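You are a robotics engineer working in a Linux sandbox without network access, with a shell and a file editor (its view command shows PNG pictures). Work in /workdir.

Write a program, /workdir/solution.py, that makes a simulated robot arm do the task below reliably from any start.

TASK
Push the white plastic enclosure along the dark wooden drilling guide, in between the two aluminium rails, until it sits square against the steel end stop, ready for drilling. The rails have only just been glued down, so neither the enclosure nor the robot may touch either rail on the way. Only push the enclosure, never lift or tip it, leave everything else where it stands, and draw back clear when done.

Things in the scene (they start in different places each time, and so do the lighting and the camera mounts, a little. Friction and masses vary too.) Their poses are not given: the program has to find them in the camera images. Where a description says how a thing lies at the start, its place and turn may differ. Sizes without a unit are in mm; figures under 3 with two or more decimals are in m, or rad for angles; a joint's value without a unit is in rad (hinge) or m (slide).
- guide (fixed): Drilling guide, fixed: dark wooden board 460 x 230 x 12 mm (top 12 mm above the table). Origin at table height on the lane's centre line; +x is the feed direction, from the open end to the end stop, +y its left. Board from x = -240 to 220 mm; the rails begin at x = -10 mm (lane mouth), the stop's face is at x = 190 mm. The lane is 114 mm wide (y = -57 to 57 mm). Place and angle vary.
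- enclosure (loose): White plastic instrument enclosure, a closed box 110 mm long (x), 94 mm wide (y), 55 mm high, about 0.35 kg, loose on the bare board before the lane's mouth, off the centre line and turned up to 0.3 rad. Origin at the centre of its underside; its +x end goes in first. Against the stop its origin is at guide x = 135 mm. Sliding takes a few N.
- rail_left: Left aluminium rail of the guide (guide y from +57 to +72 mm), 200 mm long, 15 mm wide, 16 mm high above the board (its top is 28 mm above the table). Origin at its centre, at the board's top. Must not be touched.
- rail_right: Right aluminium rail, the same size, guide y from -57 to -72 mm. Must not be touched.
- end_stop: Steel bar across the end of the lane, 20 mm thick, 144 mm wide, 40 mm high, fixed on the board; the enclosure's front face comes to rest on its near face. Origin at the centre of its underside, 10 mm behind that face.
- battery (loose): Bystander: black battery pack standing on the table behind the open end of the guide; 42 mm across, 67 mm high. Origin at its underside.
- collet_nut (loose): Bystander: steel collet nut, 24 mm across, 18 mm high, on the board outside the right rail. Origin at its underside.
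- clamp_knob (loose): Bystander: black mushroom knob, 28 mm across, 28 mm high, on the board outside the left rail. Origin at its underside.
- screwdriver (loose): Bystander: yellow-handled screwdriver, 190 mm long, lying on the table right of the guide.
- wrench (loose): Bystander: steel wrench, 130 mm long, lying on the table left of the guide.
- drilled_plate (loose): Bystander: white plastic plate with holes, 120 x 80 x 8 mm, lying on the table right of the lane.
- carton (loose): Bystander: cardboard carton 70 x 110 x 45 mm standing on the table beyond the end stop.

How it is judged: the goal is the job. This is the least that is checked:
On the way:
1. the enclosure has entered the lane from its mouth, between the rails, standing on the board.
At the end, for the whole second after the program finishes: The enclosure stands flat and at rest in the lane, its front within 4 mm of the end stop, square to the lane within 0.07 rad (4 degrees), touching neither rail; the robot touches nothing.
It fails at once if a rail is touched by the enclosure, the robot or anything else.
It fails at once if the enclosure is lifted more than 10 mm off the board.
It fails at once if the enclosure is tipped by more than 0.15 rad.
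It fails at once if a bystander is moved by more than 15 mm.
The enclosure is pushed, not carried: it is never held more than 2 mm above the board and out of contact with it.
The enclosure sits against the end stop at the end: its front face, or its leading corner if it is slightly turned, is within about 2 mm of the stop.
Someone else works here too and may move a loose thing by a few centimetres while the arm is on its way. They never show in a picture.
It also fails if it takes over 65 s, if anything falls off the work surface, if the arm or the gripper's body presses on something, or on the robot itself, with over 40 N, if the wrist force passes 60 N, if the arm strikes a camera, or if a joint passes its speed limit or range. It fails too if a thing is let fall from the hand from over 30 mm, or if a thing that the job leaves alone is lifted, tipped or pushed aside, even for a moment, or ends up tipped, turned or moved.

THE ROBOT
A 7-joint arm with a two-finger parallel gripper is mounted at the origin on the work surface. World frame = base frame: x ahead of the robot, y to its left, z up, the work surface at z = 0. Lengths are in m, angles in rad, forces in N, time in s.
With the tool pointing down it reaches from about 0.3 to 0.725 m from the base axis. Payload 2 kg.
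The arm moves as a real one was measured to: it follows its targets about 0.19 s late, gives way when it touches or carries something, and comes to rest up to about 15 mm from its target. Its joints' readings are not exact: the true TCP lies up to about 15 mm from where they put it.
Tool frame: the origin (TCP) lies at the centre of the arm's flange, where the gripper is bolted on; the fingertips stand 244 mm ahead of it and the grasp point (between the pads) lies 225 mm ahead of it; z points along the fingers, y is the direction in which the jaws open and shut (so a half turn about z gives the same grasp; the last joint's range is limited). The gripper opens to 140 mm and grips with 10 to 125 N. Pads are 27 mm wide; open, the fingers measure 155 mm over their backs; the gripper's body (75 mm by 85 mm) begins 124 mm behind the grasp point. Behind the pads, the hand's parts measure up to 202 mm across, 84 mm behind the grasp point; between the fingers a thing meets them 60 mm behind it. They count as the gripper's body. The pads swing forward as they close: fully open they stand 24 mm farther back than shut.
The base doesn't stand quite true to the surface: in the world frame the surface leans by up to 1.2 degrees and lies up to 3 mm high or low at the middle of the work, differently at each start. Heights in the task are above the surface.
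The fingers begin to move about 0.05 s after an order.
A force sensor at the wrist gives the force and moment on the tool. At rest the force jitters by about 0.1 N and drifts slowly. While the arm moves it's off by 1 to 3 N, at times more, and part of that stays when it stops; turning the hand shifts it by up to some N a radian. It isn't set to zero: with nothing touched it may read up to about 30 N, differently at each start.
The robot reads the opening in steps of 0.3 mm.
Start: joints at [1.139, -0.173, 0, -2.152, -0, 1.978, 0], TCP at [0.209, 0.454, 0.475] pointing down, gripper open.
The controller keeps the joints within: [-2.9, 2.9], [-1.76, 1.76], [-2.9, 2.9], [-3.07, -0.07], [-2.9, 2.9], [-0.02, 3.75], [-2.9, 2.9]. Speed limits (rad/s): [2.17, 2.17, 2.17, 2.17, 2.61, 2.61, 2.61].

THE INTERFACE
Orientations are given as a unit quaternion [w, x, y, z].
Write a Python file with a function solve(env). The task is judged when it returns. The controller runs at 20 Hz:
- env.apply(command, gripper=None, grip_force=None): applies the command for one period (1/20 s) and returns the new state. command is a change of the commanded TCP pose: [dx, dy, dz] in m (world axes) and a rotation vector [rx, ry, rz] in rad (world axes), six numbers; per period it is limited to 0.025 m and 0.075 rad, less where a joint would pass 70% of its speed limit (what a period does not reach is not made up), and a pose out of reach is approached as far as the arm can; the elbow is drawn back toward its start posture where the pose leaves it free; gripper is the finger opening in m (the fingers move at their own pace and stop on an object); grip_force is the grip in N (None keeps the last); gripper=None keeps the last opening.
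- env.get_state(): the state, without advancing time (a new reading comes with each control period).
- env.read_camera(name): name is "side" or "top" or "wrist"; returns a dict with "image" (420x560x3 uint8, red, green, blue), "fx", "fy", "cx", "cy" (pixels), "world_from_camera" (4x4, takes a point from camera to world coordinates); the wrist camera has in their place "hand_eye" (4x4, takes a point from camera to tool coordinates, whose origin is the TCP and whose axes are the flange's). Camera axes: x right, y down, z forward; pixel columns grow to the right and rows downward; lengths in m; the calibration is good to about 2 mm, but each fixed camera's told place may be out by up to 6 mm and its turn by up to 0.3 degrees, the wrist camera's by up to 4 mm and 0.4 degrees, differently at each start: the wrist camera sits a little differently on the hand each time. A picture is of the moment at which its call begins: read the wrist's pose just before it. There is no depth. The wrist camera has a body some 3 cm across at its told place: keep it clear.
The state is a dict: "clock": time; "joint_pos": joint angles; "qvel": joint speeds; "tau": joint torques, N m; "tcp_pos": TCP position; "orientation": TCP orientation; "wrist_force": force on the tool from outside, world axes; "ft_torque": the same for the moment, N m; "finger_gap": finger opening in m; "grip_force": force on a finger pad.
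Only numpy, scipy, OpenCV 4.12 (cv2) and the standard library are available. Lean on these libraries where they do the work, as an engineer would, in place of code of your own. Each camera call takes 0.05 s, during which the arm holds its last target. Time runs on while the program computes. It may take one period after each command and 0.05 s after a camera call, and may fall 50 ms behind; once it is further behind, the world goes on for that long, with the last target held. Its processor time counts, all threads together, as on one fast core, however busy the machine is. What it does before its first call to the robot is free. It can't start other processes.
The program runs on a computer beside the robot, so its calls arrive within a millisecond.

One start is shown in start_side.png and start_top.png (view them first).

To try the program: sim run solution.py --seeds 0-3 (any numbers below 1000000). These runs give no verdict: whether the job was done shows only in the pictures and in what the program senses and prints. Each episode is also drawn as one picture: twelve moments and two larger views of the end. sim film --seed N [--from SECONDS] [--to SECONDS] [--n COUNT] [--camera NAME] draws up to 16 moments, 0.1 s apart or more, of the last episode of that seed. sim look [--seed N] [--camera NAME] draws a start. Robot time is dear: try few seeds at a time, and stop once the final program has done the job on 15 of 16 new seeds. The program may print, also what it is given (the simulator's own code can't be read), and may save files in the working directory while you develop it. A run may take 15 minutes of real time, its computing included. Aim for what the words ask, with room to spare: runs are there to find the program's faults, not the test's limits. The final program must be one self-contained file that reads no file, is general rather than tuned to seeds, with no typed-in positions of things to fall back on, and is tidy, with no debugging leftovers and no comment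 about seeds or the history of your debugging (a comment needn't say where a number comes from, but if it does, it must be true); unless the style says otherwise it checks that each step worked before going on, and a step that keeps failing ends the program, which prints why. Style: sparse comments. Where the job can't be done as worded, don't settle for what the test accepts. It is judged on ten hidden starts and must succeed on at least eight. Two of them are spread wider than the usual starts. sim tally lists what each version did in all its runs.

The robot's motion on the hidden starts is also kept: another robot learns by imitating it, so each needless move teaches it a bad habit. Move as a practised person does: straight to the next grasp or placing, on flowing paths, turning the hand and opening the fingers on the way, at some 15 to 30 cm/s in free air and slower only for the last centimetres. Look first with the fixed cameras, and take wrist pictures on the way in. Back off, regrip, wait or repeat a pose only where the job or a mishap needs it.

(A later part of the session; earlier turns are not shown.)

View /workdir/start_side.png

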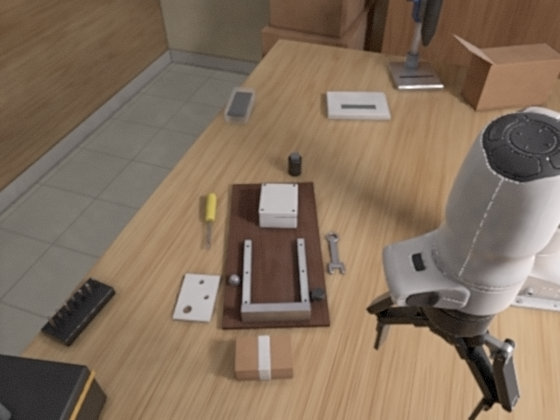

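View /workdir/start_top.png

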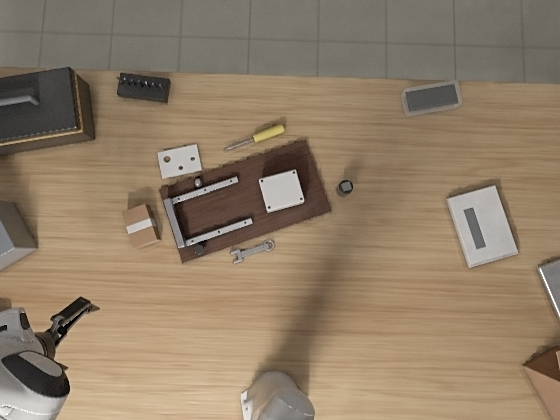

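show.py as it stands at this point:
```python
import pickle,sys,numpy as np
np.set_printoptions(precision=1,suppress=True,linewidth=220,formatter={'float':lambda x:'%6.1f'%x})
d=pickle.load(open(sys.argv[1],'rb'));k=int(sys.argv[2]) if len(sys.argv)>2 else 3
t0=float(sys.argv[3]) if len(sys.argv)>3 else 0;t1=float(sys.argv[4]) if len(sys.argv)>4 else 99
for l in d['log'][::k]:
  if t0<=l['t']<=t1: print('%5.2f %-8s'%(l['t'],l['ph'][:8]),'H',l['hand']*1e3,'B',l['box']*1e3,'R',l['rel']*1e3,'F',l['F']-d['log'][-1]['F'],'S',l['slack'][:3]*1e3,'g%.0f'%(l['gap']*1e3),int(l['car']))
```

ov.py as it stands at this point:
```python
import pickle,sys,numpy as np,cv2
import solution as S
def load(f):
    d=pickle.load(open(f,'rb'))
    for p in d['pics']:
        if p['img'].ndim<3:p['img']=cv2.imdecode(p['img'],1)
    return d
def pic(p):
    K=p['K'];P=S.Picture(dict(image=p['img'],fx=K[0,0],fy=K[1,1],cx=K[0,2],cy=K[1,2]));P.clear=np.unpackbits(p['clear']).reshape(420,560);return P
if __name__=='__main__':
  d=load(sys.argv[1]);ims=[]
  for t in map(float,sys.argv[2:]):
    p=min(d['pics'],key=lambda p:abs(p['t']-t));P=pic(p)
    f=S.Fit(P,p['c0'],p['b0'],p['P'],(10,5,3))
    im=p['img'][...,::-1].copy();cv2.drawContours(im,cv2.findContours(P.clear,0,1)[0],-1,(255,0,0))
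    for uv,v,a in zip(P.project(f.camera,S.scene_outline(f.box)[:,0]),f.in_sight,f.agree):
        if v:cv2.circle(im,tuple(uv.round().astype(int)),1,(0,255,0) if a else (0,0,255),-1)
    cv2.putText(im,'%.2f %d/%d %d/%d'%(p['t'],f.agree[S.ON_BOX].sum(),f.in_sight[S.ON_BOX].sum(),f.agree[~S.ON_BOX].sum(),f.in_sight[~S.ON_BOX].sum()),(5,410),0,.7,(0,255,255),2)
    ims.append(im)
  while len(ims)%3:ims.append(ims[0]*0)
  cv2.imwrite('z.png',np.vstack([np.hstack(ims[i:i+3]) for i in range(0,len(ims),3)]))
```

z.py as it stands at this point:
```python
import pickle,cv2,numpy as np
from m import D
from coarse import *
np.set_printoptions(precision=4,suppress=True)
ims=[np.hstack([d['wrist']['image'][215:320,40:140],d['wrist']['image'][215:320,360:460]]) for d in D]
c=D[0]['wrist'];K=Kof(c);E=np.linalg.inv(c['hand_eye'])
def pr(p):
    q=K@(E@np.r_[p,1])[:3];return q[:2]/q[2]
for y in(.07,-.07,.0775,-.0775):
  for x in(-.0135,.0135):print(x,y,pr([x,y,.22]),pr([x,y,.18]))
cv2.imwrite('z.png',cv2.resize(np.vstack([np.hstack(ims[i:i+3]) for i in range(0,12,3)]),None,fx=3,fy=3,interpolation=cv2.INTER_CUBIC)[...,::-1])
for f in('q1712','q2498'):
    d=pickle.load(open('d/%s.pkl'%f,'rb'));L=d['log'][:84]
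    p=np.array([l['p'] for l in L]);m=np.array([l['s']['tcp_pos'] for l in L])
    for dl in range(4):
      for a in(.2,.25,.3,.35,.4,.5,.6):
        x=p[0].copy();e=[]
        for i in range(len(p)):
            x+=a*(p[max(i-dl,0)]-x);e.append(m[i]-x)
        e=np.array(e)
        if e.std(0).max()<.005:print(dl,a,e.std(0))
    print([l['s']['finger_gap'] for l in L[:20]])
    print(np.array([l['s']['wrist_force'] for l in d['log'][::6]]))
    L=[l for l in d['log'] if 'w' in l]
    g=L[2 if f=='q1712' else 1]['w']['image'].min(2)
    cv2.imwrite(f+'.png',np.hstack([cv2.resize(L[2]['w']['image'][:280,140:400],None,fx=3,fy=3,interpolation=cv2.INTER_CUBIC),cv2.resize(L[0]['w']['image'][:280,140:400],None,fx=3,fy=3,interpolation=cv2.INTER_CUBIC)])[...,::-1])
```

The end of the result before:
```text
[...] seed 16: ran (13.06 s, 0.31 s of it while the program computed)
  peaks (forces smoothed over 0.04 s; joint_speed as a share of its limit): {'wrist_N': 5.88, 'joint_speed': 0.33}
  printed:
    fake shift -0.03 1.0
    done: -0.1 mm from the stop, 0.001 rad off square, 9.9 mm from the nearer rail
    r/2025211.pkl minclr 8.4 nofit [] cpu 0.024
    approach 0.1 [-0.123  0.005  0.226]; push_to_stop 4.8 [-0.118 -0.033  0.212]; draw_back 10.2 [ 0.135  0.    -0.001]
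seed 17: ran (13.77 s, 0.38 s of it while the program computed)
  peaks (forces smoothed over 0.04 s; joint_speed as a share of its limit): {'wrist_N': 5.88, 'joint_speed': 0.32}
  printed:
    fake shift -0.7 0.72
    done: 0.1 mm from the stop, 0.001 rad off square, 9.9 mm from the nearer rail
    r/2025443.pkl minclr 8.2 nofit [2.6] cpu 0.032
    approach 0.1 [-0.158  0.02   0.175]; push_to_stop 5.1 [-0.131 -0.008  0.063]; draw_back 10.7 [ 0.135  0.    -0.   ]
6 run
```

```bash
cd /workdir; python3 show.py r/2023176.pkl 2 7 9.9; python3 show.py r/2025594.pkl 2 8.6 10.5;  python3 ov.py r/2023176.pkl 7.4 7.6 7.8 8.0 8.2 8.8; cp z.png z1.png; python3 ov.py r/2025594.pkl 8.7 8.9 9.1 9.3 9.7 10.2; python3 -c "
import cv2,numpy as np;cv2.imwrite('z.png',np.vstack([cv2.imread('z1.png'),cv2.imread('z.png')]))"
```

View /workdir/z.png

```text
 7.10 push_to_ H [-121.7   -3.5   -9.8   41.0] B [ -53.8   -1.1  -10.1] R [ -67.8   -3.1    0.3] F [  -1.5   -1.0   -1.8] S [   1.3   -5.0    0.3] g60 1
 7.25 push_to_ H [-110.7   -3.6   -6.7   41.0] B [ -42.8   -1.0   -7.1] R [ -67.8   -3.1    0.4] F [  -1.7    0.3   -0.3] S [   1.5   -5.1    0.4] g60 1
 7.35 push_to_ H [-101.9   -3.4   -4.6   41.1] B [ -34.1   -0.7   -5.0] R [ -67.8   -3.1    0.4] F [  -2.6   -1.0   -0.4] S [   1.6   -4.4    0.5] g60 1
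 7.50 push_to_ H [ -87.9   -2.8   -1.3   41.0] B [ -20.1    0.1   -2.3] R [ -67.8   -3.1    1.0] F [  -1.0   -1.1    0.1] S [   1.5   -4.2    0.7] g60 1
 7.65 push_to_ H [ -74.3   -2.4    0.4   40.9] B [  -6.4    0.6   -0.3] R [ -67.8   -3.0    0.6] F [  -1.2   -1.0   -0.3] S [   1.3   -3.5    0.9] g60 1
 7.75 push_to_ H [ -65.2   -2.3    1.1   41.0] B [   2.7    0.8    0.4] R [ -67.8   -3.0    0.6] F [  -1.3   -1.2    0.0] S [   1.3   -3.0    1.0] g60 1
 7.90 push_to_ H [ -51.8   -2.4    0.8   41.2] B [  16.0    0.7    0.1] R [ -67.8   -3.0    0.6] F [  -0.8   -1.1   -0.7] S [   1.0   -3.6    1.1] g60 1
 8.05 push_to_ H [ -38.7   -2.6    0.6   41.4] B [  29.1    0.5    0.0] R [ -67.8   -3.0    0.6] F [  -2.2   -1.0   -0.1] S [   1.0   -3.7    1.3] g60 1
 8.15 push_to_ H [ -29.7   -2.7    0.8   41.5] B [  38.2    0.3    0.2] R [ -67.8   -3.0    0.6] F [  -1.0   -1.0   -0.0] S [   1.1   -3.4    1.4] g60 1
 8.30 push_to_ H [ -16.1   -3.0    0.3   41.7] B [  51.8   -0.0   -0.3] R [ -67.8   -3.0    0.6] F [  -0.1   -0.5   -1.0] S [   1.1   -4.0    1.7] g60 1
 8.45 draw_bac H [  -6.1   -7.9   -0.3   41.3] B [  51.6   -0.1   -0.6] R [ -57.7   -7.8    0.2] F [  -0.3   -1.4   -0.1] S [   1.3   -3.5    1.8] g60 0
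 8.55 draw_bac H [   0.3   -7.5    1.0   40.8] B [  51.6   -0.1   -0.6] R [ -51.3   -7.4    1.6] F [   1.6   -1.9   -1.3] S [   1.4   -2.3    1.6] g60 0
 8.70 draw_bac H [  -2.4   -5.7    0.5   38.6] B [  51.6   -0.2   -0.5] R [ -54.0   -5.6    1.1] F [  -0.1   -1.0   -1.4] S [   2.0    2.0    0.1] g60 0
 8.85 draw_bac H [ -12.7   -5.0   -1.9   36.4] B [  51.6   -0.2   -0.5] R [ -64.3   -4.8   -1.4] F [  -0.0   -0.8   -1.6] S [   2.0    1.1   -2.5] g60 0
 8.95 draw_bac H [ -19.3   -4.8   -2.0   36.3] B [  51.6   -0.2   -0.5] R [ -70.9   -4.7   -1.5] F [  -0.8    0.3   -2.4] S [   1.9   -0.7   -3.2] g60 0
 9.10 draw_bac H [ -24.2   -4.5    4.7   38.4] B [  51.6   -0.2   -0.5] R [ -75.8   -4.3    5.2] F [  -0.9   -0.6   -1.7] S [   2.0   -2.2   -3.7] g60 0
 9.25 draw_bac H [ -24.1   -2.9    3.8   46.5] B [  51.6   -0.2   -0.5] R [ -75.7   -2.8    4.3] F [  -0.0   -0.8   -3.3] S [   1.7   -0.9   -7.1] g60 0
 9.35 draw_bac H [ -23.0   -3.8    1.8   58.9] B [  51.6   -0.2   -0.5] R [ -74.6   -3.7    2.3] F [  -0.3   -0.2   -1.9] S [   2.4    0.1   -6.8] g60 0
 9.50 draw_bac H [ -21.8   -4.7    0.1   78.9] B [  51.6   -0.2   -0.5] R [ -73.4   -4.6    0.6] F [  -0.3   -1.1   -1.1] S [   4.1    1.5   -3.2] g60 0
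 9.65 draw_bac H [ -22.7   -4.3   -1.0   90.6] B [  69.2   -4.4   -1.2] R [ -91.9   -0.1    0.3] F [   0.3   -1.0   -0.8] S [   4.7    1.6    1.4] g60 0
 9.75 approach H [ -24.1   -3.4   -1.3   92.7] B [  69.2   -4.4   -1.2] R [ -93.3    0.9   -0.1] F [  -0.9   -0.3   -0.7] S [   4.2    1.2    1.8] g60 0
 9.90 approach H [ -21.8   -1.9   -3.1   91.8] B [  69.2   -4.4   -1.7] R [ -91.0    2.3   -1.4] F [  -0.0   -1.0   -1.5] S [   2.4   -1.6    0.2] g60 0
 8.65 push_to_ H [-134.2    1.5   -3.0   41.9] B [ -66.4    1.4   -4.5] R [ -67.8   -0.3    1.6] F [  -1.0    0.2    0.2] S [   2.9   -0.9    0.6] g60 1
 8.80 push_to_ H [-120.6    1.6   -2.0   41.4] B [ -52.9    1.5   -2.6] R [ -67.7   -0.2    0.7] F [  -1.6   -0.8   -0.9] S [   2.4   -0.9    0.6] g60 1
 8.95 push_to_ H [-107.1    2.0   -0.4   40.5] B [ -39.5    2.0   -0.9] R [ -67.6   -0.1    0.5] F [  -1.3    0.4   -0.5] S [   2.1    0.0    0.5] g60 1
 9.05 push_to_ H [ -98.1    1.5    0.8   40.7] B [ -30.5    1.7    0.3] R [ -67.6   -0.1    0.5] F [  -1.8   -0.1    0.2] S [   2.3    0.5    0.6] g60 1
 9.20 push_to_ H [ -84.5    0.4    0.7   40.9] B [ -16.9    0.5    0.2] R [ -67.6   -0.1    0.5] F [  -1.2    0.3   -0.3] S [   2.6   -0.2    0.8] g60 1
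 9.35 push_to_ H [ -71.2   -0.6    0.6   41.1] B [  -3.6   -0.4    0.1] R [ -67.6   -0.1    0.5] F [  -0.9   -1.1   -0.6] S [   3.2   -0.3    1.0] g60 1
 9.45 push_to_ H [ -62.2   -0.9    0.8   41.3] B [   5.4   -0.7    0.3] R [ -67.6   -0.1    0.5] F [  -1.2    0.5   -0.7] S [   3.6   -0.1    1.1] g60 1
 9.60 push_to_ H [ -48.5   -1.0   -0.0   41.5] B [  19.1   -0.9   -0.5] R [ -67.6   -0.1    0.5] F [  -2.1    0.3   -0.7] S [   3.6   -0.7    1.4] g60 1
 9.75 draw_bac H [ -35.1   -0.7    0.5   41.6] B [  23.5   -0.8   -0.1] R [ -58.6    0.1    0.6] F [  -2.4   -0.5    0.1] S [   3.7   -0.4    1.5] g60 0
 9.85 draw_bac H [ -26.9   -0.2    4.1   41.5] B [  23.5   -0.8   -0.1] R [ -50.4    0.6    4.2] F [   1.5   -1.9    0.2] S [   3.8    0.4    1.5] g60 0
10.00 draw_bac H [ -28.9   -1.9   10.4   39.0] B [  23.5   -0.8   -0.1] R [ -52.5   -1.1   10.5] F [   1.1   -0.8   -0.7] S [   3.3    4.1    0.7] g60 0
10.15 draw_bac H [ -37.1   -0.4    8.1   37.2] B [  23.6   -0.8   -0.0] R [ -60.7    0.4    8.1] F [  -1.4    0.0   -0.2] S [   2.1    4.9   -1.6] g60 0
10.25 draw_bac H [ -44.6   -0.5    3.9   36.6] B [  23.6   -0.8   -0.0] R [ -68.1    0.3    3.9] F [  -1.3    0.1    0.4] S [   1.5    3.0   -2.7] g60 0
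10.40 draw_bac H [ -51.6   -1.6   -0.6   37.5] B [  40.9   -2.9   -0.4] R [ -92.5    1.3   -0.2] F [  -0.8    0.5   -1.1] S [   1.6    0.9   -3.5] g60 0
```

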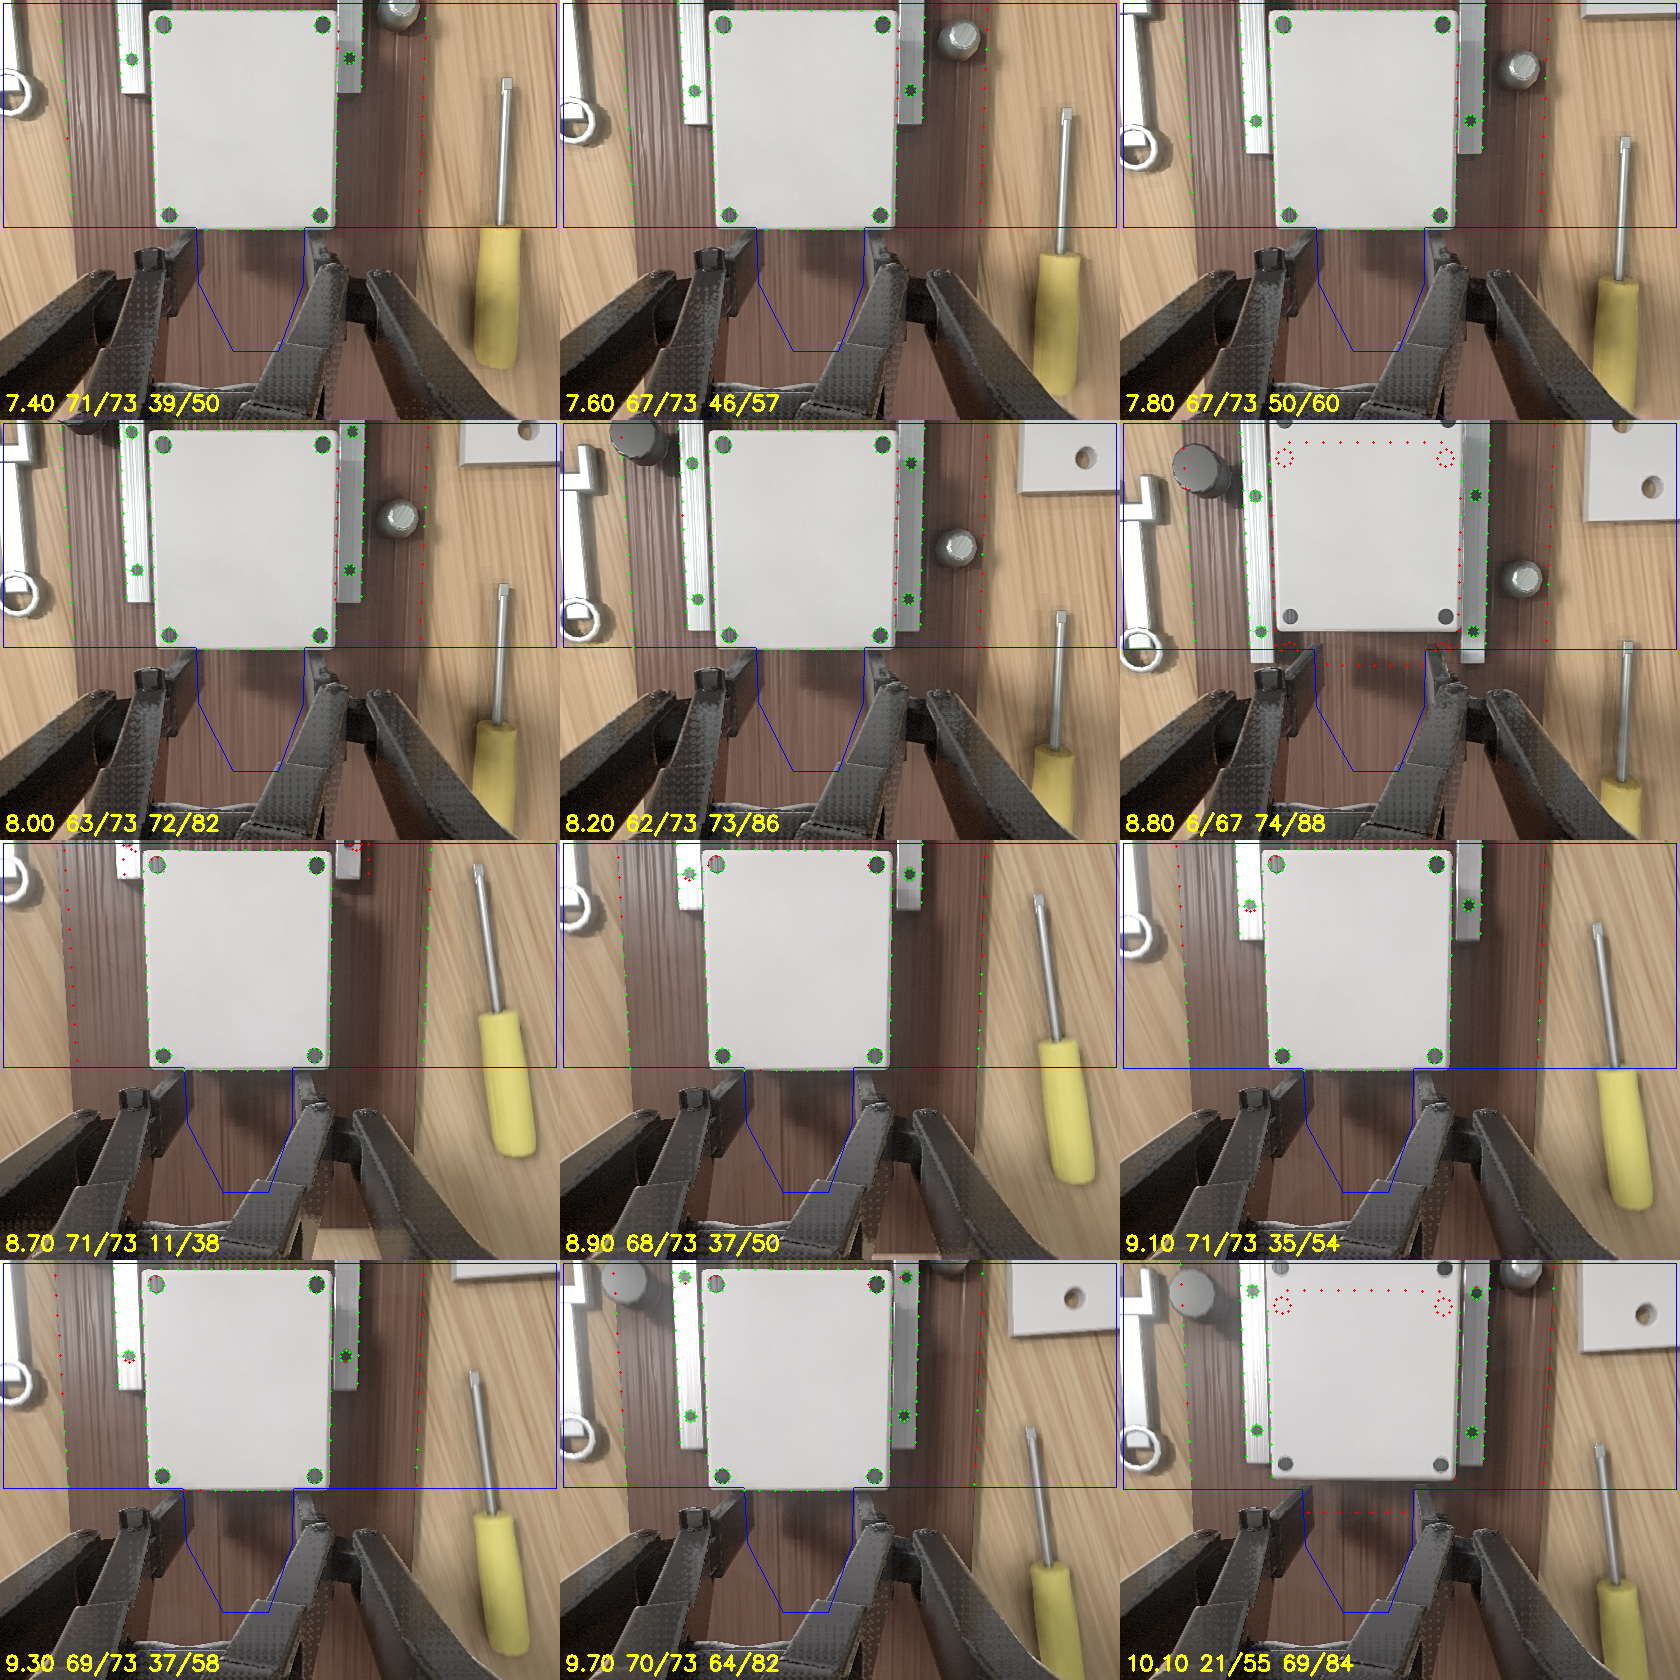

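```bash
cd /workdir; cat > z.py <<'E'
from ov import *
import glob
rows=[]
for f in sorted(glob.glob('r/*.pkl')):
    d=load(f);p=[p for p in d['pics'] if p['b0'][0]>-.09][0];im=p['img'].astype('f4')
    b=cv2.GaussianBlur(im,(0,0),1.0)+6
    c=np.log(b[...,1]/b[...,2]);c2=np.log(b[...,1]**2/b[...,2]/b[...,0])
    g=lambda x:cv2.cvtColor(np.clip(x,0,255).astype('u1'),cv2.COLOR_GRAY2RGB)
    rows.append(np.hstack([p['img'],g(c*600),g(128+c2*900)])[:230])
cv2.imwrite('z.png',np.vstack(rows)[...,::-1])
E
python3 z.py
```

View /workdir/z.png

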